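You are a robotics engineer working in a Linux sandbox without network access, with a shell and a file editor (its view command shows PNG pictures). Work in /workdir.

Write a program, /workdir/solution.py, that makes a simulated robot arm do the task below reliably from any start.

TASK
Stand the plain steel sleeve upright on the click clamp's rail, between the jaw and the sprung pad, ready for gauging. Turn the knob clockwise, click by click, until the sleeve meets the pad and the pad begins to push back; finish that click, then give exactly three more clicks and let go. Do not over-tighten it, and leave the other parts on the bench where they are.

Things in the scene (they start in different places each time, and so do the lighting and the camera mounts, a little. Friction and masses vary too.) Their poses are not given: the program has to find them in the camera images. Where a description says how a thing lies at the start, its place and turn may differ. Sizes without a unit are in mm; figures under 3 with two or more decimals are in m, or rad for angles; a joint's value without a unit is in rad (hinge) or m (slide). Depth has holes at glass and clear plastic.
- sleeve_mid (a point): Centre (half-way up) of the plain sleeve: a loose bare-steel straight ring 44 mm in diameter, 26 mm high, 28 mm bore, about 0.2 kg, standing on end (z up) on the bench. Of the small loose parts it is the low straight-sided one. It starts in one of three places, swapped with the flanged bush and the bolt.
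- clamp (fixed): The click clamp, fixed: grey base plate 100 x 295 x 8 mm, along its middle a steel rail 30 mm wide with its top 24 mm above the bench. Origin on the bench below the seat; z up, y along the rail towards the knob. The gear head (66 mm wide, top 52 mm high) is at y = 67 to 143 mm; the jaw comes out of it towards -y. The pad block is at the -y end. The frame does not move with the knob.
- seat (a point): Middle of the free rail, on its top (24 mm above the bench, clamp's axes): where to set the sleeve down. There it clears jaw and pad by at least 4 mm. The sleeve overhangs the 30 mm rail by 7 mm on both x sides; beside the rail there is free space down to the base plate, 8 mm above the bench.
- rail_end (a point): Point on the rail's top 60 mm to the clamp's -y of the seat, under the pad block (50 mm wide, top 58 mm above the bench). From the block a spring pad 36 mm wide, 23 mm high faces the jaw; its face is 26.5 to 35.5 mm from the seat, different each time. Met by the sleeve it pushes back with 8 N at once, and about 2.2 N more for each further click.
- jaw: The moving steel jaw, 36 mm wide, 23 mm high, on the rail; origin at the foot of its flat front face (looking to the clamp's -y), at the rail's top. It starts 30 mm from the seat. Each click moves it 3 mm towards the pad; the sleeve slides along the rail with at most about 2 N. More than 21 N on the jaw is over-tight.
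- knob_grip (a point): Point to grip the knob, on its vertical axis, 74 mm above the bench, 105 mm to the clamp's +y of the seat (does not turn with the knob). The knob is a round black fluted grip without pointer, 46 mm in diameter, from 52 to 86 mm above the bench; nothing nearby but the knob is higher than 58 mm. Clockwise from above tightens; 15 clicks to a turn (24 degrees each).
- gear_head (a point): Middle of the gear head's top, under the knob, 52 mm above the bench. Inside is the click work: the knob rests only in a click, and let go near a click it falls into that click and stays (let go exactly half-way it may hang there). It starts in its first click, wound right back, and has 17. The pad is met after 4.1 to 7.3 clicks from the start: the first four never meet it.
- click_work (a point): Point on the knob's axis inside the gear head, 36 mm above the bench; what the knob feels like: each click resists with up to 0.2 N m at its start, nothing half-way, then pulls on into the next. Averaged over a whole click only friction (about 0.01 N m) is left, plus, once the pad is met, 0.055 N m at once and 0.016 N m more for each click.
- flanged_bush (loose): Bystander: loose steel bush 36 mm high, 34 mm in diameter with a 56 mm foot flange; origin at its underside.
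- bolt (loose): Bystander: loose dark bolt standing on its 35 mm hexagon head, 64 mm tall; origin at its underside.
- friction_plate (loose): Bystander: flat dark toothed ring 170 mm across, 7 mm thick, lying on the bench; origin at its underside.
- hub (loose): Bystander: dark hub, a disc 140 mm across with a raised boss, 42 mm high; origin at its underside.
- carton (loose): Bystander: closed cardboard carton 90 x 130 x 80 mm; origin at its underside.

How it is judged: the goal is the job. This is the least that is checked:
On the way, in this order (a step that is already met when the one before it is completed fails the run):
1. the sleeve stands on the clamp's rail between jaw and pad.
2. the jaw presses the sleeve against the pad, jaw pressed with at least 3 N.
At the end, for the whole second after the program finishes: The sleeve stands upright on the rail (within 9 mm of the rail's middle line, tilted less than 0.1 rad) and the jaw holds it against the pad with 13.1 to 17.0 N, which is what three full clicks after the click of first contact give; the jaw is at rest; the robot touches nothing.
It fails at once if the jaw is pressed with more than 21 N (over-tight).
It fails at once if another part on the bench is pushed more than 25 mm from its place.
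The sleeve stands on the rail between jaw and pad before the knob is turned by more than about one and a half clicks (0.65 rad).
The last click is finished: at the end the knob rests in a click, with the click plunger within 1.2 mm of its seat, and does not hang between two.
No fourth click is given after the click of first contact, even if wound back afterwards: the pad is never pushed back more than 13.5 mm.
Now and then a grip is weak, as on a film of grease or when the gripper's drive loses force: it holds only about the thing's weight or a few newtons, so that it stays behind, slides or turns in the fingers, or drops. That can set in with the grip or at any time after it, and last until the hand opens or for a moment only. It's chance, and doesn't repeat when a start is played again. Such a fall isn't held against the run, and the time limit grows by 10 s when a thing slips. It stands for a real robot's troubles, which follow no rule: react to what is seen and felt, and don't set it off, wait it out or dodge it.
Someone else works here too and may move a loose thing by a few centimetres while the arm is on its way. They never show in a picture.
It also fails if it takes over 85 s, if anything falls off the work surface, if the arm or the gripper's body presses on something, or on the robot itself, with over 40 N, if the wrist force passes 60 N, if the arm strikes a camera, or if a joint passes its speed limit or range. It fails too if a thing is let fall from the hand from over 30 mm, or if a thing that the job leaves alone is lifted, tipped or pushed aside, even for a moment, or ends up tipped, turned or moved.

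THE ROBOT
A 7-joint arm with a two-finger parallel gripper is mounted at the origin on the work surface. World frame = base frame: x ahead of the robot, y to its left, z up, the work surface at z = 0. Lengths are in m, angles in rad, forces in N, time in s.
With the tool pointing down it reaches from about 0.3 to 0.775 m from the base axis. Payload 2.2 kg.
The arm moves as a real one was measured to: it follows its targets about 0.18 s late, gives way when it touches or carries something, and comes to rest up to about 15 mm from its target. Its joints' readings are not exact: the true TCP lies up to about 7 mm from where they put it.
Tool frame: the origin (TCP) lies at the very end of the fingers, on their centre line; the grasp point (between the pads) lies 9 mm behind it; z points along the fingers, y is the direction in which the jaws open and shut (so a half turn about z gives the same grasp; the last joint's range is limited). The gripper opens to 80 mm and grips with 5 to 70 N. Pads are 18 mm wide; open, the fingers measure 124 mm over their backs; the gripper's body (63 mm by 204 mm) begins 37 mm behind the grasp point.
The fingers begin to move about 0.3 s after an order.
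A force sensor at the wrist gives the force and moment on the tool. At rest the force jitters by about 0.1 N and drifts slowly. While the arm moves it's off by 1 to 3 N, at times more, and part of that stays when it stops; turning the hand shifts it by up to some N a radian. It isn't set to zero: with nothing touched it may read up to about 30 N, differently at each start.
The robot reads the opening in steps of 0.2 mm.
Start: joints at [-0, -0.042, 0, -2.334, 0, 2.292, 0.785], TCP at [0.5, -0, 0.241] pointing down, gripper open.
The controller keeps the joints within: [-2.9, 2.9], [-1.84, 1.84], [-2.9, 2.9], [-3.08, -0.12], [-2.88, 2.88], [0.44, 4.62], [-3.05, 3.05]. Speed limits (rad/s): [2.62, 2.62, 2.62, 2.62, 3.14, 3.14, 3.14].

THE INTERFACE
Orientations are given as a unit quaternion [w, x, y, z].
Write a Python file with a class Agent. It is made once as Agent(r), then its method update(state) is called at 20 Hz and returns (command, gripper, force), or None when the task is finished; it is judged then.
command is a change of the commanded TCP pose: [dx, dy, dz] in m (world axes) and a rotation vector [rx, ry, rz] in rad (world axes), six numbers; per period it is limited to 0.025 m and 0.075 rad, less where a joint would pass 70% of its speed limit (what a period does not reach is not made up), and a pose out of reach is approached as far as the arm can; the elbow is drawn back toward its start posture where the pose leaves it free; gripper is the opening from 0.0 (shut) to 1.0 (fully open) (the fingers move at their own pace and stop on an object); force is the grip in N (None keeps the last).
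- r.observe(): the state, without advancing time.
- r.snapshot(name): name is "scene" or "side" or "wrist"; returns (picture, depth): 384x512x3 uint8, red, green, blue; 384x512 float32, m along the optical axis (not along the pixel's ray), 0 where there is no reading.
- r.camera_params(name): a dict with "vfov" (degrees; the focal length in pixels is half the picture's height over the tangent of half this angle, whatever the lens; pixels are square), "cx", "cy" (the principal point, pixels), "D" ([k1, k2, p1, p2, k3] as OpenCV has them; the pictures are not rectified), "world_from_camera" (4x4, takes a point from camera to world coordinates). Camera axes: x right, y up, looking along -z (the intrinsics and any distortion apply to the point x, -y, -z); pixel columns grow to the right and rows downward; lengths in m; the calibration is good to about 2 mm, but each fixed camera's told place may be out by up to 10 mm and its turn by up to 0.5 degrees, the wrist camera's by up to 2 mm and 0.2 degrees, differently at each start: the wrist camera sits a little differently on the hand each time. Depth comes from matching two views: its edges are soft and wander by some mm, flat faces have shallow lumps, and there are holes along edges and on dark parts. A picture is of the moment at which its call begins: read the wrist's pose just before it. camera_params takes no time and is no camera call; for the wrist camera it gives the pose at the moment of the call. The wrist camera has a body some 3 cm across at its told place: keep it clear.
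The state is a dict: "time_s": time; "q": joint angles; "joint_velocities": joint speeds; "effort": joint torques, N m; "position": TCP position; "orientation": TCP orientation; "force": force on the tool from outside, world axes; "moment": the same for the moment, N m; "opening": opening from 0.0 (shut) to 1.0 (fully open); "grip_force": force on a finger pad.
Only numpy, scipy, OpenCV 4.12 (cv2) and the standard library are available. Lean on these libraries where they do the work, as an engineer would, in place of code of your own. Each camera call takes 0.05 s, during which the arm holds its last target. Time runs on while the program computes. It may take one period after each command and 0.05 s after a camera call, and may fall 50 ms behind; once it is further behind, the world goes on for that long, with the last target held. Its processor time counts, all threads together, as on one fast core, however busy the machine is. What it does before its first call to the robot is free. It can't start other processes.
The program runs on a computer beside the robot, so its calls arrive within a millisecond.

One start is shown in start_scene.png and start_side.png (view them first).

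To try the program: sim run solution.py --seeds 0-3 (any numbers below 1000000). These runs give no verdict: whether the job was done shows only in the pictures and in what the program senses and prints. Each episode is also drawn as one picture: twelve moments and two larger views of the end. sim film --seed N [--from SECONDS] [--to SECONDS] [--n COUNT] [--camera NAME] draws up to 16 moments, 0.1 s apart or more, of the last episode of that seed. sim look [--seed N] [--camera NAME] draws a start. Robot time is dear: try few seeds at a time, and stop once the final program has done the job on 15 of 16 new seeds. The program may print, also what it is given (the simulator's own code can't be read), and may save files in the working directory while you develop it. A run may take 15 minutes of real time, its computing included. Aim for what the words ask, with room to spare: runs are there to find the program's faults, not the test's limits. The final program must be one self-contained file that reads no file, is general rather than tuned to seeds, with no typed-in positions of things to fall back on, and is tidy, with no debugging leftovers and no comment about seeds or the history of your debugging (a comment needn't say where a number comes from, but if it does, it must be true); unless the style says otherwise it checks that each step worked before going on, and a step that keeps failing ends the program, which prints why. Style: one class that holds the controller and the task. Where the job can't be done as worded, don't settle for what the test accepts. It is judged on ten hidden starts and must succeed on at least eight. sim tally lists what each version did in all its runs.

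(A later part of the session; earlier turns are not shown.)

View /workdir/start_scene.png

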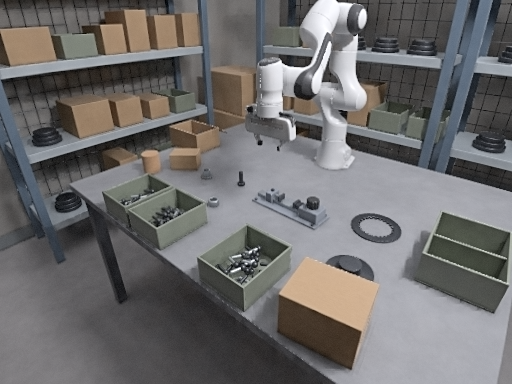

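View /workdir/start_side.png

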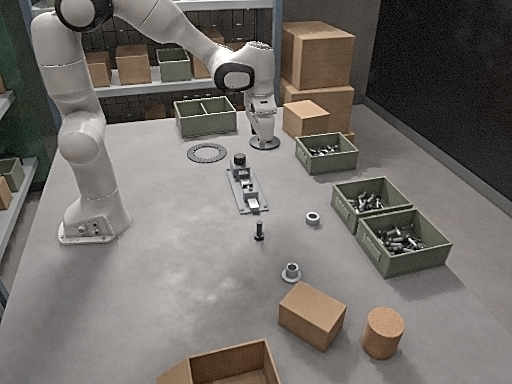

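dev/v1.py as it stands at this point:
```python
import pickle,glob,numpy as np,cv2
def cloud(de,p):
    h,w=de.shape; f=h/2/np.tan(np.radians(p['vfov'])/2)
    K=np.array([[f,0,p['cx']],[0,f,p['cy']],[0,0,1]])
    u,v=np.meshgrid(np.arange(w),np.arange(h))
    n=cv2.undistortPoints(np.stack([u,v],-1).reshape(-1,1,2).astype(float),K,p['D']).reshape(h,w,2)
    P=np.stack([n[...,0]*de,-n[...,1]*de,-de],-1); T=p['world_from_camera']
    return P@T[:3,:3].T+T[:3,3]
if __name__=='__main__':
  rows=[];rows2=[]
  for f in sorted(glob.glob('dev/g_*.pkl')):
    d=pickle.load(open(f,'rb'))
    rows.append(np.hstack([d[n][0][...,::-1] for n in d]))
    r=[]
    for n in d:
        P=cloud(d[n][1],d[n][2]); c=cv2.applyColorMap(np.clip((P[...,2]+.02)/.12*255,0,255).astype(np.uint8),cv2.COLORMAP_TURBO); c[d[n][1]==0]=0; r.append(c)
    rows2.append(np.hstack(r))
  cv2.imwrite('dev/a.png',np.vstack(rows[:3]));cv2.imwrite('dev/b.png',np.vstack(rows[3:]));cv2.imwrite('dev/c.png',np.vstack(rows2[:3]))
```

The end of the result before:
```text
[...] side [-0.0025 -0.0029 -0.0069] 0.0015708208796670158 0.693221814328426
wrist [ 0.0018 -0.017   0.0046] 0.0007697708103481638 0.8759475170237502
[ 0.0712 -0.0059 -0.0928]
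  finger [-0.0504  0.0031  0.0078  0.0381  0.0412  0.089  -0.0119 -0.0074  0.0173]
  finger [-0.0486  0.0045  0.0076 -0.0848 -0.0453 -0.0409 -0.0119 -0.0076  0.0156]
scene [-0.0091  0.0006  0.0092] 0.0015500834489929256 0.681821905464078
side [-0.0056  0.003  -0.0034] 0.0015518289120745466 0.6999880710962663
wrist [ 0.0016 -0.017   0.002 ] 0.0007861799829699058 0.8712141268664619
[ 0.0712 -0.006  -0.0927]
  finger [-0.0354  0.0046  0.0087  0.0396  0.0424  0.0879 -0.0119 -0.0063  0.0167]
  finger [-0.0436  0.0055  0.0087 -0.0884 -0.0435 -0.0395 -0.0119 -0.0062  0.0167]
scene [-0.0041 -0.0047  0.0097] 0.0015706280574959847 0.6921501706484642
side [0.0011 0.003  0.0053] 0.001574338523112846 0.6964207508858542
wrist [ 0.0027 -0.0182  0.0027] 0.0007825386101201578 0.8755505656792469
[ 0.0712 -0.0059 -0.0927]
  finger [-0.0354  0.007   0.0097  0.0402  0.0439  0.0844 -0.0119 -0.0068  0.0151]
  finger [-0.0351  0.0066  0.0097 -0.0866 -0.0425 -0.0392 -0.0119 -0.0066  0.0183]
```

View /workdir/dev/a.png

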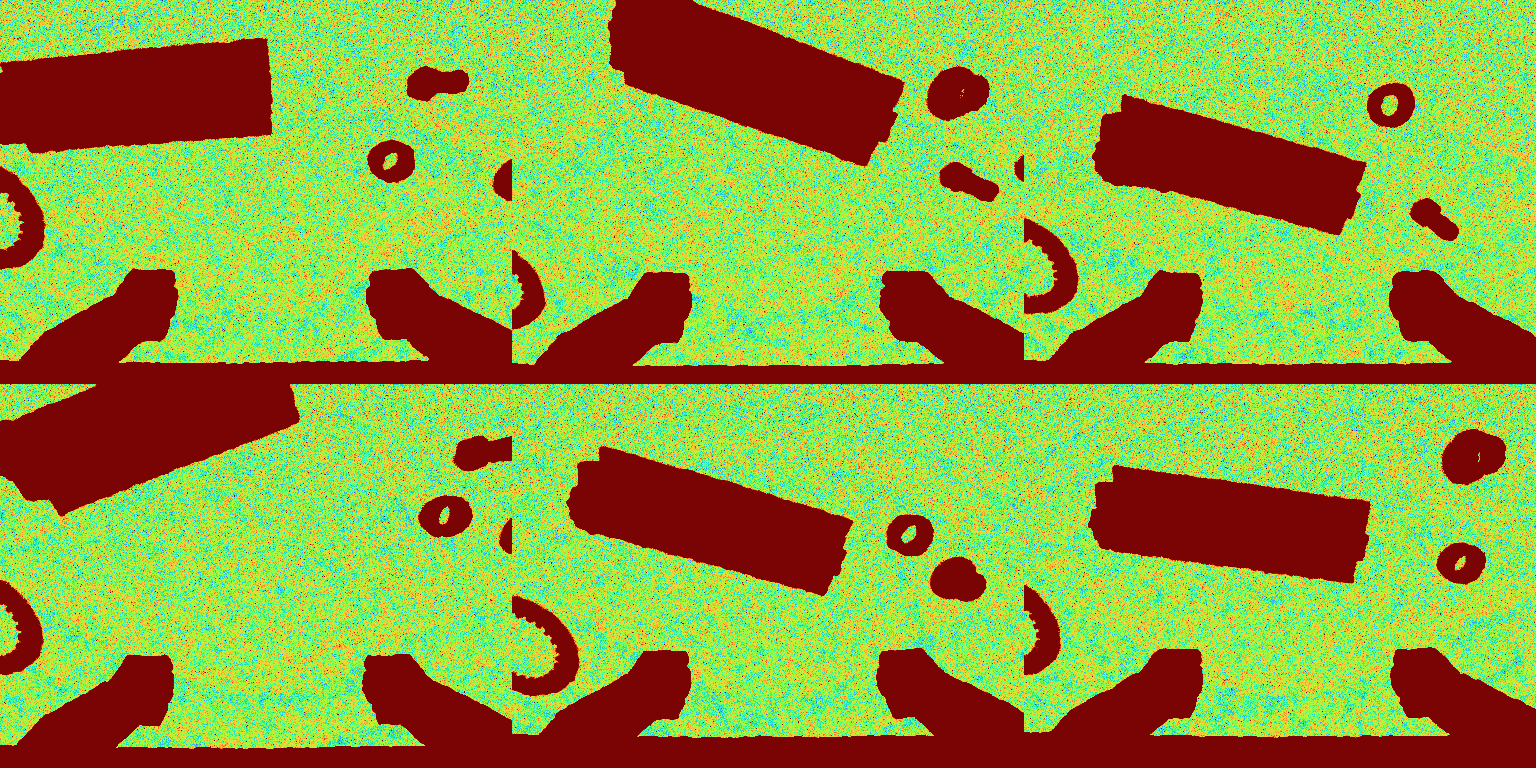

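```bash
cd /workdir; cat > dev/probe.py <<'E'
import numpy as np, pickle, time, cv2
from scipy.spatial.transform import Rotation as Ro
DOWN=Ro.from_rotvec([np.pi,0,0])
def cloud(de,p):
    h,w=de.shape; f=h/2/np.tan(np.radians(p['vfov'])/2)
    K=np.array([[f,0,p['cx']],[0,f,p['cy']],[0,0,1]])
    u,v=np.meshgrid(np.arange(w),np.arange(h))
    n=cv2.undistortPoints(np.stack([u,v],-1).reshape(-1,1,2).astype(float),K,p['D']).reshape(h,w,2)
    P=np.stack([n[...,0]*de,-n[...,1]*de,-de],-1); T=p['world_from_camera']
    return P@T[:3,:3].T+T[:3,3]
class Agent:
    def __init__(s,r):
        s.r=r; s.st=r.observe(); s.p=np.array([.5,0,.241]); s.yaw=0; s.log=[]; s.sn=[]; s.g=s.run()
    def update(s,st):
        s.st=st; s.log.append((st,s.p.copy(),s.yaw)); return next(s.g,None)
    def go(s,p,yaw,T,hold=20):
        p0,y0=s.p.copy(),s.yaw; n=int(T*20)
        for i in range(1,n+1):
            t=i/n; a=t*t*(3-2*t); q=p0+(np.array(p)-p0)*a; y=y0+(yaw-y0)*a
            c=np.r_[q-s.p,0,0,y-s.yaw]; s.p,s.yaw=q,y; yield c,1.,None
        for i in range(hold): yield np.zeros(6),1.,None
    def snap(s):
        st=s.r.observe(); p=s.r.camera_params('wrist'); im,de=s.r.snapshot('wrist'); s.sn.append((im,de,p,st)); return cloud(de,p)[de>0]
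    def run(s):
        yield from s.go([.54,-.06,.36],0,1.2); P=s.snap()
        P=P[(P[:,2]>.045)&(P[:,2]<.1)&(abs(P[:,0]-.52)<.14)&(abs(P[:,1]-.03)<.19)]
        k=np.median(P[P[:,2]>.078],axis=0); b=np.median(P[P[:,1]<k[1]-.14],axis=0)
        d=(k-b)[:2]; d/=np.linalg.norm(d); th=np.arctan2(d[1],d[0])-np.pi/2; seat=k[:2]-.105*d; print(k,seat,th)
        ex=np.array([d[1],-d[0]])
        yield from s.go([*(seat-.02*ex+.02*d),.17],th,1.5); s.snap()
        yield from s.go([*(seat-.05*ex),.11],th,1); s.snap()
        yield from s.go([*seat,.11],th+np.pi/2,2); s.snap()
        yield from s.go([*seat,.11],th-np.pi/2,3.5); s.snap()
        for i in range(5): yield from s.go(s.p+[0,.002,0],s.yaw,.1,10)
        for i in range(5): yield from s.go(s.p+[.002,0,0],s.yaw,.1,10)
        for i in range(5): yield from s.go(s.p+[0,0,.002],s.yaw,.1,10)
        pickle.dump((s.sn,s.log),open('dev/p_%d.pkl'%(time.time()*1000),'wb'))
E
sim run dev/probe.py --seeds 0-1; cat > dev/v3.py <<'E'
import sys; sys.path.insert(0,'dev')
from v1 import *
from scipy.spatial.transform import Rotation as Ro
np.set_printoptions(precision=4,suppress=True,linewidth=200)
rows=[]
for f in sorted(glob.glob('dev/p_*.pkl')):
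    sn,log=pickle.load(open(f,'rb')); a=[];b=[]
    for im,de,p,st in sn:
        P=cloud(de,p); m=(de>0)&(abs(P[...,2])<.02)
        Q=P[m]; k=np.ones(len(Q),bool); A=np.c_[Q[:,:2]-st['position'][:2],np.ones(len(Q))]
        for t in (.006,.004,.003,.002,.002,.002):
            c=np.linalg.lstsq(A[k],Q[k,2],rcond=None)[0]; r=Q[:,2]-A@c; k=abs(r)<t
        print(c,r[k].std(),k.mean())
        a.append(im[...,::-1]); cc=cv2.applyColorMap(np.clip((P[...,2])/.1*255,0,255).astype(np.uint8),cv2.COLORMAP_TURBO); cc[de==0]=0; b.append(cc)
    rows+=[np.hstack(a[:4]),np.hstack(b[:4])]
cv2.imwrite('dev/a.png',np.vstack(rows))
for st,p,y in log[::4]:
    R=Ro.from_quat(st['orientation'],scalar_first=True)*(Ro.from_rotvec([0,0,y])*Ro.from_rotvec([np.pi,0,0])).inv()
    print('%.2f'%st['time_s'],p,'%.2f'%y,((st['position']-p)*1000).round(1),R.as_rotvec().round(3),st['force'].round(1),st['moment'].round(3),st['effort'][6].round(3),st['q'][[0,2,6]].round(2))
E
python3 dev/v3.py
```

View /workdir/dev/a.png

```text
seed 0: ran (24.75 s)
  peaks (forces smoothed over 0.04 s; joint_speed as a share of its limit): {'wrist_N': 0.77, 'joint_speed': 0.4}
  printed:
    [0.61643157 0.10369047 0.08757444] [0.58329344 0.00405682] -0.3210902103205533
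seed 1: ran (24.75 s)
  peaks (forces smoothed over 0.04 s; joint_speed as a share of its limit): {'wrist_N': 0.84, 'joint_speed': 0.4}
  printed:
    [0.59558922 0.20342334 0.08520152] [0.62482506 0.1025756 ] 0.282165997888542
seed 0 drawn, picture: /workdir/pics/film_8_0.png
seed 1 drawn, picture: /workdir/pics/film_8_1.png
2 run
[-0.0003 -0.0208  0.0051] 0.0008320509726588993 0.8866409237271081
[ 0.0057 -0.0153  0.0056] 0.0006773626313907624 0.7997855528161559
[ 0.0047 -0.0125  0.0053] 0.0006182254707959047 0.7294036700834252
[ 0.0064 -0.0157  0.0057] 0.0006545663467904373 0.8090146443675805
[ 0.0038 -0.0115  0.0055] 0.000653810897739353 0.7760641722845861
[-0.0001 -0.0188  0.005 ] 0.0008308766365960593 0.9046645581811517
[ 0.004  -0.0128  0.0053] 0.0006767994458000276 0.8578489360255626
[ 0.0036 -0.0096  0.0049] 0.0006293271311863432 0.7493225863082289
[ 0.0012 -0.0139  0.0052] 0.0006487081081954218 0.8380030743432085
[ 0.0039 -0.0115  0.0051] 0.0006467372826947176 0.81124377019552
0.00 [0.5   0.    0.241] 0.00 [-0.5  0.  -1.5] [-0.     0.004  0.   ] [  3.3   6.3 -10.5] [ 0.106 -0.087 -0.022] -0.011 [-0.    0.    0.79]
0.20 [ 0.503  -0.0044  0.2498] 0.00 [ -3.5   4.5 -10.3] [-0.     0.004  0.   ] [  3.1   6.2 -10.7] [ 0.095 -0.1   -0.018] -0.066 [-0.    0.    0.79]
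0.40 [ 0.5104 -0.0156  0.2719] 0.00 [ -8.5  13.9 -29. ] [ 0.     0.    -0.003] [  2.3   6.7 -10.7] [ 0.136 -0.045 -0.01 ] -0.386 [-0.   -0.    0.79]
0.60 [ 0.52   -0.03    0.3005] 0.00 [ -9.5  19.  -38.3] [ 0.001  0.001 -0.013] [  2.3   6.4 -11. ] [ 0.118 -0.056 -0.017] -0.529 [-0.01 -0.02  0.78]
0.80 [ 0.5296 -0.0444  0.3291] 0.00 [ -9.2  17.9 -36.4] [ 0.001 -0.001 -0.015] [  2.6   6.6 -11.1] [ 0.084 -0.068 -0.007] -0.504 [-0.02 -0.03  0.75]
1.00 [ 0.537  -0.0556  0.3512] 0.00 [ -7.7  14.2 -28.6] [ 0.002 -0.003 -0.016] [  3.7   6.4 -11.1] [ 0.087 -0.075 -0.018] -0.492 [-0.04 -0.04  0.72]
1.20 [ 0.54 -0.06  0.36] 0.00 [ -4.9   8.3 -14.6] [ 0.002 -0.006 -0.017] [  4.1   6.9 -10.5] [ 0.062 -0.065 -0.008] -0.5 [-0.05 -0.05  0.71]
1.40 [ 0.54 -0.06  0.36] 0.00 [-2.7  4.8 -5.4] [ 0.002 -0.009 -0.017] [  3.3   6.8 -10.7] [ 0.088 -0.051 -0.011] -0.501 [-0.05 -0.05  0.7 ]
1.60 [ 0.54 -0.06  0.36] 0.00 [-2.7  4.7 -5.2] [ 0.002 -0.008 -0.017] [  3.2   6.7 -11. ] [ 0.106 -0.052 -0.023] -0.51 [-0.05 -0.05  0.7 ]
1.80 [ 0.54 -0.06  0.36] 0.00 [-2.8  4.7 -5.2] [ 0.002 -0.008 -0.017] [  3.4   6.5 -10.7] [ 0.115 -0.054 -0.014] -0.512 [-0.05 -0.05  0.7 ]
2.00 [ 0.54 -0.06  0.36] 0.00 [-2.8  4.5 -5.2] [ 0.002 -0.008 -0.017] [  3.4   6.4 -10.6] [ 0.105 -0.045 -0.022] -0.514 [-0.05 -0.05  0.7 ]
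2.20 [ 0.54 -0.06  0.36] 0.00 [-2.8  4.1 -5.2] [ 0.002 -0.008 -0.017] [  3.1   6.6 -10.9] [ 0.109 -0.062 -0.012] -0.519 [-0.05 -0.05  0.7 ]
2.45 [ 0.5415 -0.0557  0.3508] -0.02 [-4.3 -0.4  3.7] [ 0.002 -0.008 -0.002] [  3.    6.7 -10.7] [ 0.1   -0.042 -0.007] -0.278 [-0.06 -0.05  0.7 ]
2.65 [ 0.5454 -0.0443  0.3267] -0.06 [-7.5 -8.6 21.1] [0.002 0.004 0.043] [ 3.4  6.  -9.9] [ 0.073 -0.056  0.007] 0.617 [-0.06 -0.04  0.7 ]
2.85 [ 0.5508 -0.0285  0.2931] -0.11 [ -7.3 -14.9  32. ] [0.001 0.009 0.068] [ 3.7  5.1 -9.2] [ 0.083 -0.11  -0.012] 0.559 [-0.06 -0.02  0.75]
3.05 [ 0.5568 -0.0109  0.2555] -0.18 [ -7.1 -17.4  33.6] [0.001 0.011 0.077] [ 3.   4.9 -9.1] [ 0.107 -0.119 -0.022] 0.536 [-0.05 -0.    0.83]
3.25 [0.5627 0.0062 0.2193] -0.24 [ -7.1 -16.   31. ] [0.002 0.012 0.076] [  3.6   5.9 -10.1] [ 0.14  -0.101 -0.016] 0.52 [-0.03  0.01  0.93]
3.45 [0.5674 0.0201 0.1898] -0.29 [ -6.7 -12.4  24.5] [0.003 0.014 0.066] [ 2.9  6.4 -9.6] [ 0.139 -0.097  0.002] 0.494 [-0.    0.02  1.02]
3.65 [0.5702 0.0282 0.1724] -0.32 [-5.4 -7.2 12.6] [0.004 0.015 0.047] [  2.8   6.4 -11.5] [ 0.163 -0.094 -0.012] 0.481 [0.02 0.02 1.09]
3.85 [0.5706 0.0293 0.17  ] -0.32 [-4.4 -1.1 -2.2] [0.005 0.018 0.025] [  3.9   6.3 -11. ] [ 0.151 -0.108  0.005] 0.474 [0.03 0.02 1.13]
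4.05 [0.5706 0.0293 0.17  ] -0.32 [-4.2 -0.2 -4.8] [0.005 0.018 0.019] [  3.2   6.4 -10.8] [ 0.126 -0.103  0.004] 0.506 [0.03 0.02 1.14]
4.25 [0.5706 0.0293 0.17  ] -0.32 [-4.2 -0.2 -4.8] [0.005 0.018 0.018] [  3.4   6.4 -10.4] [ 0.105 -0.115  0.007] 0.506 [0.03 0.02 1.14]
4.45 [0.5706 0.0293 0.17  ] -0.32 [-4.2 -0.2 -4.8] [0.005 0.018 0.018] [  3.4   6.6 -10.6] [ 0.128 -0.106 -0.005] 0.501 [0.03 0.02 1.14]
4.65 [0.5706 0.0293 0.17  ] -0.32 [-4.2 -0.2 -4.8] [0.005 0.018 0.018] [  3.4   6.5 -10.6] [ 0.129 -0.097  0.02 ] 0.509 [0.03 0.02 1.14]
4.90 [0.5697 0.0291 0.1683] -0.32 [-3.2  0.1 -3.1] [0.005 0.018 0.018] [  3.4   6.4 -10.6] [ 0.117 -0.1    0.002] 0.5 [0.03 0.02 1.14]
5.10 [0.5631 0.0273 0.157 ] -0.32 [3.4 1.9 7.9] [0.005 0.017 0.018] [  3.2   6.3 -10.5] [ 0.133 -0.118  0.001] 0.484 [0.03 0.02 1.14]
5.30 [0.5532 0.0246 0.14  ] -0.32 [ 8.6  3.8 16. ] [0.005 0.015 0.017] [  4.3   6.  -10.6] [ 0.141 -0.112  0.004] 0.412 [0.03 0.02 1.14]
5.50 [0.5434 0.0219 0.123 ] -0.32 [ 8.8  4.2 14.4] [0.004 0.015 0.014] [  2.6   5.6 -10.5] [ 0.111 -0.103  0.003] 0.294 [0.03 0.02 1.14]
5.70 [0.5368 0.0201 0.1117] -0.32 [5.4 3.6 7.9] [0.003 0.017 0.011] [  3.3   5.9 -10.3] [ 0.111 -0.072  0.013] 0.212 [0.03 0.01 1.14]
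5.90 [0.5358 0.0198 0.11  ] -0.32 [-0.1  2.5 -1. ] [0.003 0.018 0.009] [  3.3   5.4 -10.4] [ 0.127 -0.087 -0.001] 0.193 [0.03 0.01 1.14]
6.10 [0.5358 0.0198 0.11  ] -0.32 [-1.1  2.3 -2.5] [0.003 0.018 0.008] [  3.5   6.6 -10.5] [ 0.127 -0.088  0.006] 0.196 [0.03 0.01 1.14]
6.30 [0.5358 0.0198 0.11  ] -0.32 [-1.1  2.3 -2.4] [0.003 0.017 0.008] [  3.4   6.3 -10.6] [ 0.129 -0.105 -0.009] 0.193 [0.03 0.01 1.14]
6.50 [0.5358 0.0198 0.11  ] -0.32 [-1.1  2.2 -2.4] [0.003 0.017 0.008] [  3.6   6.5 -10.5] [ 0.138 -0.1    0.006] 0.189 [0.03 0.01 1.14]
6.70 [0.5358 0.0198 0.11  ] -0.32 [-1.1  2.1 -2.4] [0.002 0.017 0.008] [  3.6   6.4 -10.6] [ 0.157 -0.098 -0.01 ] 0.183 [0.03 0.01 1.14]
6.95 [0.5362 0.0197 0.11  ] -0.31 [-1.4  2.2 -2.4] [ 0.002  0.017 -0.003] [  3.4   6.5 -10.4] [ 0.14  -0.095  0.013] 0.138 [0.03 0.01 1.14]
7.15 [0.5387 0.0189 0.11  ] -0.23 [-3.9  3.  -2.4] [ 0.002  0.017 -0.082] [  3.5   6.7 -10.1] [ 0.145 -0.094 -0.025] -0.649 [0.03 0.01 1.13]
7.35 [0.5433 0.0174 0.11  ] -0.08 [-8.3  4.5 -2.4] [ 0.001  0.017 -0.152] [ 4.   6.4 -9.8] [ 0.131 -0.085 -0.013] -0.628 [0.03 0.01 1.05]
7.55 [0.5492 0.0154 0.11  ] 0.12 [-13.4   5.   -1.8] [-0.     0.015 -0.198] [  3.8   6.8 -10.7] [ 0.139 -0.085 -0.01 ] -0.626 [0.01 0.02 0.91]
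7.75 [0.556  0.0131 0.11  ] 0.35 [-14.8   4.5  -0.5] [-0.     0.008 -0.227] [  2.1   6.6 -10. ] [ 0.111 -0.087 -0.01 ] -0.611 [-0.02  0.05  0.72]
7.95 [0.5631 0.0108 0.11  ] 0.58 [-14.5   4.4  -0.8] [ 0.001  0.001 -0.238] [  2.4   6.8 -10. ] [ 0.106 -0.084 -0.034] -0.591 [-0.05  0.08  0.5 ]
8.15 [0.5699 0.0085 0.11  ] 0.81 [-13.3   4.5  -1.6] [ 0.002 -0.005 -0.232] [  1.6   5.5 -10.7] [ 0.094 -0.105 -0.044] -0.572 [-0.08  0.1   0.28]
8.35 [0.5759 0.0065 0.11  ] 1.00 [-12.3   4.4  -2.1] [ 0.003 -0.007 -0.207] [ 1.7  5.  -9.8] [ 0.104 -0.123 -0.045] -0.544 [-0.11  0.13  0.06]
8.55 [0.5804 0.005  0.11  ] 1.15 [-10.8   4.   -2.1] [ 0.003 -0.007 -0.166] [  2.8   5.7 -10.9] [ 0.09  -0.121 -0.043] -0.511 [-0.13  0.15 -0.12]
8.75 [0.5829 0.0042 0.11  ] 1.24 [-8.7  3.6 -2.3] [ 0.004 -0.007 -0.107] [  3.4   6.4 -10.4] [ 0.095 -0.142 -0.058] -0.483 [-0.15  0.16 -0.26]
8.95 [0.5833 0.0041 0.11  ] 1.25 [-6.3  3.3 -2.5] [ 0.004 -0.007 -0.041] [  1.5   5.5 -10.7] [ 0.102 -0.126 -0.047] -0.439 [-0.15  0.16 -0.34]
9.15 [0.5833 0.0041 0.11  ] 1.25 [-5.7  3.3 -2.7] [ 0.004 -0.007 -0.023] [  2.5   5.9 -10.6] [ 0.095 -0.112 -0.04 ] -0.509 [-0.15  0.16 -0.36]
9.35 [0.5833 0.0041 0.11  ] 1.25 [-5.6  3.1 -2.7] [ 0.004 -0.007 -0.018] [  2.6   6.  -10.5] [ 0.118 -0.137 -0.06 ] -0.511 [-0.15  0.16 -0.37]
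9.55 [0.5833 0.0041 0.11  ] 1.25 [-5.6  2.  -2.9] [ 0.001 -0.007 -0.016] [  2.6   5.9 -10.7] [ 0.096 -0.13  -0.059] -0.518 [-0.14  0.15 -0.37]
9.75 [0.5833 0.0041 0.11  ] 1.25 [-5.6  1.6 -3. ] [-0.003 -0.007 -0.014] [  2.3   5.6 -10.6] [ 0.105 -0.133 -0.051] -0.512 [-0.13  0.14 -0.37]
10.00 [0.5833 0.0041 0.11  ] 1.24 [-5.5  1.2 -3.2] [-0.008 -0.007 -0.004] [  2.6   5.9 -10.5] [ 0.108 -0.123 -0.057] -0.488 [-0.12  0.13 -0.37]
10.20 [0.5833 0.0041 0.11  ] 1.18 [-5.4  0.7 -3.4] [-0.007 -0.006  0.047] [  2.4   6.2 -10.6] [ 0.13  -0.13  -0.045] 0.172 [-0.11  0.12 -0.37]
10.40 [0.5833 0.0041 0.11  ] 1.08 [-5.4 -0.5 -3.6] [-0.003 -0.005  0.115] [  2.2   6.4 -10.4] [ 0.121 -0.148 -0.07 ] 0.627 [-0.09  0.1  -0.35]
10.60 [0.5833 0.0041 0.11  ] 0.92 [-5.3 -0.6 -3.8] [-0.003 -0.004  0.161] [  3.2   5.7 -10.3] [ 0.099 -0.121 -0.044] 0.609 [-0.07  0.07 -0.25]
10.80 [0.5833 0.0041 0.11  ] 0.73 [-5.2 -0.  -4. ] [-0.004 -0.004  0.197] [  1.7   5.1 -10.3] [ 0.121 -0.12  -0.048] 0.621 [-0.04  0.04 -0.11]
11.00 [0.5833 0.0041 0.11  ] 0.51 [-5.1  0.1 -4.1] [-0.004 -0.004  0.226] [  3.   6. -11.] [ 0.111 -0.107 -0.036] 0.622 [-0.    0.01  0.06]
11.20 [0.5833 0.0041 0.11  ] 0.27 [-5.1  0.  -4. ] [-0.005 -0.004  0.248] [  1.9   7.3 -11.3] [ 0.126 -0.092 -0.04 ] 0.617 [ 0.04 -0.03  0.27]
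11.40 [0.5833 0.0041 0.11  ] 0.01 [-4.9  0.  -3.6] [-0.006 -0.004  0.264] [  3.1   5.7 -11.1] [ 0.112 -0.085 -0.03 ] 0.623 [ 0.07 -0.06  0.49]
11.60 [0.5833 0.0041 0.11  ] -0.25 [-4.6  0.  -2.9] [-0.006 -0.006  0.273] [  2.6   6.2 -10.5] [ 0.125 -0.065 -0.016] 0.613 [ 0.11 -0.1   0.73]
11.80 [0.5833 0.0041 0.11  ] -0.52 [-4.7  0.  -2.6] [-0.007 -0.006  0.276] [  3.1   6.2 -10.1] [ 0.142 -0.061 -0.012] 0.618 [ 0.15 -0.14  0.98]
12.00 [0.5833 0.0041 0.11  ] -0.79 [-4.9 -0.1 -2.7] [-0.007 -0.005  0.272] [  3.9   5.3 -11.3] [ 0.14  -0.042  0.038] 0.595 [ 0.18 -0.17  1.24]
12.20 [0.5833 0.0041 0.11  ] -1.04 [-5.2 -0.1 -2.9] [-0.007 -0.004  0.261] [ 3.9  5.2 -9.5] [ 0.176 -0.043  0.033] 0.583 [ 0.21 -0.2   1.49]
12.40 [0.5833 0.0041 0.11  ] -1.27 [-5.5 -0.2 -3. ] [-0.008 -0.004  0.244] [  2.6   6.5 -11.5] [ 0.19  -0.047  0.052] 0.571 [ 0.23 -0.23  1.72]
12.60 [0.5833 0.0041 0.11  ] -1.47 [-5.7 -0.3 -3.1] [-0.008 -0.003  0.22 ] [  4.1   6.8 -10. ] [ 0.221 -0.051  0.062] 0.559 [ 0.26 -0.25  1.94]
12.80 [0.5833 0.0041 0.11  ] -1.65 [-5.9 -0.3 -3.1] [-0.007 -0.002  0.19 ] [  3.3   6.  -10.6] [ 0.235 -0.063  0.068] 0.527 [ 0.27 -0.26  2.14]
13.00 [0.5833 0.0041 0.11  ] -1.78 [-6.1 -0.4 -3.2] [-0.007 -0.002  0.153] [  4.    4.8 -10.4] [ 0.219 -0.072  0.06 ] 0.522 [ 0.28 -0.27  2.3 ]
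13.20 [0.5833 0.0041 0.11  ] -1.86 [-6.1 -0.5 -3.2] [-0.007 -0.002  0.109] [  3.6   5.5 -10.1] [ 0.242 -0.068  0.063] 0.482 [ 0.28 -0.27  2.43]
13.40 [0.5833 0.0041 0.11  ] -1.89 [-6.1 -0.5 -3.2] [-0.007 -0.002  0.058] [  3.7   5.5 -10.6] [ 0.247 -0.054  0.067] 0.462 [ 0.28 -0.27  2.51]
13.60 [0.5833 0.0041 0.11  ] -1.89 [-6.1 -0.3 -3.3] [-0.007 -0.002  0.027] [  3.6   5.3 -10.8] [ 0.219 -0.092  0.051] 0.492 [ 0.28 -0.27  2.54]
13.80 [0.5833 0.0041 0.11  ] -1.89 [-6.4  1.3 -4. ] [-0.002 -0.001  0.019] [  3.5   5.  -10.3] [ 0.225 -0.076  0.06 ] 0.514 [ 0.27 -0.25  2.55]
14.00 [0.5833 0.0041 0.11  ] -1.89 [-6.3  1.7 -4.6] [ 0.004 -0.     0.016] [  3.6   5.7 -10.2] [ 0.215 -0.082  0.055] 0.516 [ 0.25 -0.24  2.55]
14.20 [0.5833 0.0041 0.11  ] -1.89 [-6.1  1.5 -5. ] [0.004 0.001 0.015] [  3.7   5.6 -10.4] [ 0.207 -0.079  0.057] 0.51 [ 0.23 -0.22  2.56]
14.40 [0.5833 0.0041 0.11  ] -1.89 [-5.9  1.6 -5.4] [0.004 0.002 0.015] [  3.8   5.2 -10.6] [ 0.209 -0.089  0.067] 0.509 [ 0.22 -0.2   2.57]
14.65 [0.5833 0.0061 0.11  ] -1.89 [-5.8  0.1 -5.7] [0.004 0.002 0.014] [  3.5   5.  -10.5] [ 0.194 -0.077  0.063] 0.504 [ 0.2  -0.19  2.58]
14.85 [0.5833 0.0061 0.11  ] -1.89 [-5.7  1.9 -6. ] [0.004 0.003 0.015] [  3.6   5.3 -10.6] [ 0.219 -0.09   0.049] 0.503 [ 0.19 -0.18  2.59]
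15.05 [0.5833 0.0061 0.11  ] -1.89 [-5.6  1.9 -6.2] [0.004 0.004 0.015] [  3.7   5.1 -10.3] [ 0.209 -0.092  0.052] 0.505 [ 0.18 -0.16  2.59]
15.25 [0.5833 0.0081 0.11  ] -1.89 [-5.5  0.1 -6.4] [0.004 0.004 0.014] [  3.7   5.4 -10.4] [ 0.195 -0.097  0.048] 0.512 [ 0.17 -0.15  2.6 ]
15.45 [0.5833 0.0081 0.11  ] -1.89 [-5.4  1.8 -6.6] [0.005 0.004 0.015] [  3.8   5.6 -10.5] [ 0.206 -0.097  0.046] 0.509 [ 0.16 -0.14  2.61]
15.65 [0.5833 0.0081 0.11  ] -1.89 [-5.4  1.9 -6.7] [0.005 0.005 0.015] [  3.9   4.9 -10.7] [ 0.209 -0.096  0.07 ] 0.517 [ 0.15 -0.13  2.61]
15.85 [0.5833 0.0101 0.11  ] -1.89 [-5.3  0.1 -6.8] [0.005 0.005 0.014] [  3.7   5.3 -10.5] [ 0.197 -0.089  0.07 ] 0.514 [ 0.14 -0.12  2.61]
16.05 [0.5833 0.0101 0.11  ] -1.89 [-5.3  1.9 -6.9] [0.005 0.005 0.015] [  3.6   5.3 -10.6] [ 0.223 -0.101  0.069] 0.501 [ 0.14 -0.11  2.62]
16.25 [0.5833 0.0101 0.11  ] -1.89 [-5.3  2.  -7. ] [0.005 0.006 0.015] [  3.7   5.3 -10.6] [ 0.211 -0.091  0.05 ] 0.508 [ 0.13 -0.11  2.62]
16.45 [0.5833 0.0121 0.11  ] -1.89 [-5.2  0.2 -7.1] [0.005 0.006 0.014] [  3.3   5.1 -10.6] [ 0.194 -0.093  0.06 ] 0.508 [ 0.12 -0.1   2.63]
16.65 [0.5833 0.0121 0.11  ] -1.89 [-5.2  1.9 -7.1] [0.005 0.006 0.015] [  3.6   5.5 -10.5] [ 0.225 -0.112  0.057] 0.51 [ 0.12 -0.09  2.63]
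16.85 [0.5833 0.0121 0.11  ] -1.89 [-5.2  2.  -7.2] [0.005 0.006 0.015] [  3.6   5.6 -10.6] [ 0.206 -0.093  0.065] 0.516 [ 0.11 -0.09  2.64]
17.05 [0.5833 0.0141 0.11  ] -1.89 [-5.1  0.2 -7.2] [0.005 0.006 0.014] [  3.9   5.  -10.4] [ 0.203 -0.112  0.055] 0.511 [ 0.11 -0.08  2.64]
17.25 [0.5833 0.0141 0.11  ] -1.89 [-5.1  1.9 -7.2] [0.005 0.006 0.015] [  3.2   5.5 -10.5] [ 0.202 -0.09   0.055] 0.509 [ 0.1  -0.08  2.64]
17.45 [0.5833 0.0141 0.11  ] -1.89 [-5.1  2.  -7.3] [0.005 0.006 0.015] [  3.5   5.2 -10.6] [ 0.209 -0.096  0.053] 0.503 [ 0.1  -0.07  2.65]
17.65 [0.5853 0.0141 0.11  ] -1.89 [-6.6  1.7 -6.9] [0.005 0.006 0.015] [  3.5   5.3 -11.2] [ 0.188 -0.077  0.065] 0.514 [ 0.1  -0.07  2.65]
17.85 [0.5853 0.0141 0.11  ] -1.89 [-5.5  1.8 -6.1] [0.006 0.003 0.015] [  3.5   5.7 -10.9] [ 0.218 -0.068  0.055] 0.503 [ 0.09 -0.06  2.65]
18.05 [0.5853 0.0141 0.11  ] -1.89 [-5.4  1.8 -6.1] [0.006 0.003 0.015] [  3.6   5.5 -10.5] [ 0.204 -0.09   0.065] 0.515 [ 0.09 -0.06  2.65]
18.25 [0.5873 0.0141 0.11  ] -1.89 [-7.   1.9 -5.8] [0.006 0.003 0.015] [  3.    5.1 -10.8] [ 0.196 -0.077  0.059] 0.512 [ 0.08 -0.06  2.65]
18.45 [0.5873 0.0141 0.11  ] -1.89 [-5.9  1.9 -4.9] [0.006 0.    0.015] [  3.4   5.1 -10.5] [ 0.196 -0.083  0.069] 0.511 [ 0.08 -0.06  2.65]
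18.65 [0.5873 0.0141 0.11  ] -1.89 [-5.8  1.9 -4.9] [0.006 0.    0.015] [  3.7   5.3 -10.7] [ 0.195 -0.091  0.059] 0.518 [ 0.08 -0.05  2.66]
18.85 [0.5893 0.0141 0.11  ] -1.89 [-7.4  1.9 -4.6] [ 0.006 -0.001  0.015] [  3.5   5.4 -10.6] [ 0.209 -0.08   0.056] 0.517 [ 0.08 -0.05  2.66]
19.05 [0.5893 0.0141 0.11  ] -1.89 [-6.3  1.9 -3.8] [ 0.006 -0.003  0.015] [  3.9   5.  -10.5] [ 0.205 -0.093  0.072] 0.508 [ 0.07 -0.05  2.66]
19.25 [0.5893 0.0141 0.11  ] -1.89 [-6.3  1.9 -3.7] [ 0.006 -0.003  0.015] [  3.8   5.3 -10.6] [ 0.199 -0.067  0.052] 0.509 [ 0.07 -0.05  2.66]
19.45 [0.5913 0.0141 0.11  ] -1.89 [-7.9  1.9 -3.5] [ 0.006 -0.003  0.015] [  3.4   5.5 -10.5] [ 0.197 -0.077  0.057] 0.514 [ 0.07 -0.04  2.66]
19.65 [0.5913 0.0141 0.11  ] -1.89 [-6.8  1.9 -3.1] [ 0.006 -0.003  0.015] [  3.9   5.6 -10.4] [ 0.215 -0.102  0.065] 0.511 [ 0.07 -0.04  2.66]
19.85 [0.5913 0.0141 0.11  ] -1.89 [-6.6  1.9 -3.3] [ 0.006 -0.003  0.015] [  3.7   5.5 -10.6] [ 0.214 -0.075  0.061] 0.511 [ 0.07 -0.04  2.66]
20.05 [0.5933 0.0141 0.11  ] -1.89 [-8.1  1.9 -3.2] [ 0.006 -0.003  0.015] [  3.5   5.3 -10.8] [ 0.214 -0.071  0.052] 0.512 [ 0.06 -0.04  2.66]
20.25 [0.5933 0.0141 0.11  ] -1.89 [-6.8  2.  -3.1] [ 0.006 -0.003  0.015] [  3.6   5.5 -10.6] [ 0.207 -0.076  0.058] 0.501 [ 0.06 -0.04  2.66]
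20.45 [0.5933 0.0141 0.11  ] -1.89 [-6.6  1.9 -3.4] [ 0.006 -0.003  0.015] [  3.7   5.4 -10.6] [ 0.197 -0.083  0.057] 0.517 [ 0.06 -0.04  2.66]
20.65 [0.5933 0.0141 0.112 ] -1.89 [-6.4  1.9 -5.2] [ 0.006 -0.003  0.015] [  3.8   5.3 -10.7] [ 0.198 -0.078  0.063] 0.507 [ 0.06 -0.03  2.66]
20.85 [0.5933 0.0141 0.112 ] -1.89 [-5.9  2.  -4.6] [ 0.006 -0.003  0.015] [  3.6   5.3 -10.3] [ 0.206 -0.086  0.053] 0.51 [ 0.06 -0.03  2.66]
21.05 [0.5933 0.0141 0.112 ] -1.89 [-5.8  1.9 -4.5] [ 0.006 -0.003  0.015] [  3.6   5.4 -10.4] [ 0.202 -0.075  0.058] 0.515 [ 0.06 -0.03  2.66]
21.25 [0.5933 0.0141 0.114 ] -1.89 [-5.7  2.  -6.3] [ 0.006 -0.002  0.015] [  3.8   5.4 -10.5] [ 0.203 -0.08   0.071] 0.512 [ 0.06 -0.03  2.67]
21.45 [0.5933 0.0141 0.114 ] -1.89 [-5.2  2.  -5.7] [ 0.006 -0.002  0.015] [  3.8   5.5 -10.4] [ 0.213 -0.09   0.066] 0.511 [ 0.06 -0.03  2.67]
21.65 [0.5933 0.0141 0.114 ] -1.89 [-5.1  2.  -5.7] [ 0.006 -0.002  0.015] [  3.7   5.8 -10.5] [ 0.208 -0.083  0.05 ] 0.512 [ 0.06 -0.03  2.67]
21.85 [0.5933 0.0141 0.116 ] -1.89 [-5.   2.  -7.5] [ 0.006 -0.002  0.015] [  3.9   5.5 -10.2] [ 0.205 -0.081  0.054] 0.513 [ 0.06 -0.03  2.67]
22.05 [0.5933 0.0141 0.116 ] -1.89 [-4.5  2.  -6.9] [ 0.006 -0.002  0.015] [  3.5   5.5 -10.3] [ 0.205 -0.079  0.081] 0.506 [ 0.05 -0.03  2.67]
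22.25 [0.5933 0.0141 0.116 ] -1.89 [-4.4  2.  -6.8] [ 0.006 -0.002  0.015] [  3.4   5.4 -10.7] [ 0.215 -0.085  0.06 ] 0.517 [ 0.05 -0.03  2.67]
22.45 [0.5933 0.0141 0.118 ] -1.89 [-4.3  2.  -8.7] [ 0.006 -0.002  0.015] [  3.5   5.7 -10.5] [ 0.205 -0.067  0.066] 0.513 [ 0.05 -0.03  2.67]
22.65 [0.5933 0.0141 0.118 ] -1.89 [-3.8  2.  -8. ] [ 0.006 -0.002  0.015] [  3.5   5.3 -10.5] [ 0.2   -0.089  0.067] 0.518 [ 0.05 -0.03  2.67]
22.85 [0.5933 0.0141 0.118 ] -1.89 [-3.7  2.  -8. ] [ 0.006 -0.002  0.015] [  3.7   5.5 -10.7] [ 0.203 -0.073  0.048] 0.507 [ 0.05 -0.03  2.67]
23.05 [0.5933 0.0141 0.12  ] -1.89 [-3.6  2.  -9.8] [ 0.006 -0.001  0.015] [  3.2   5.2 -10.3] [ 0.196 -0.089  0.061] 0.512 [ 0.05 -0.03  2.67]
23.25 [0.5933 0.0141 0.12  ] -1.89 [-3.1  2.1 -9.2] [ 0.006 -0.001  0.015] [  3.6   5.5 -10.6] [ 0.204 -0.077  0.066] 0.504 [ 0.05 -0.03  2.67]
23.45 [0.5933 0.0141 0.12  ] -1.89 [-3.   2.  -9.1] [ 0.006 -0.001  0.015] [  3.5   5.4 -10.7] [ 0.194 -0.083  0.057] 0.521 [ 0.05 -0.03  2.67]
```

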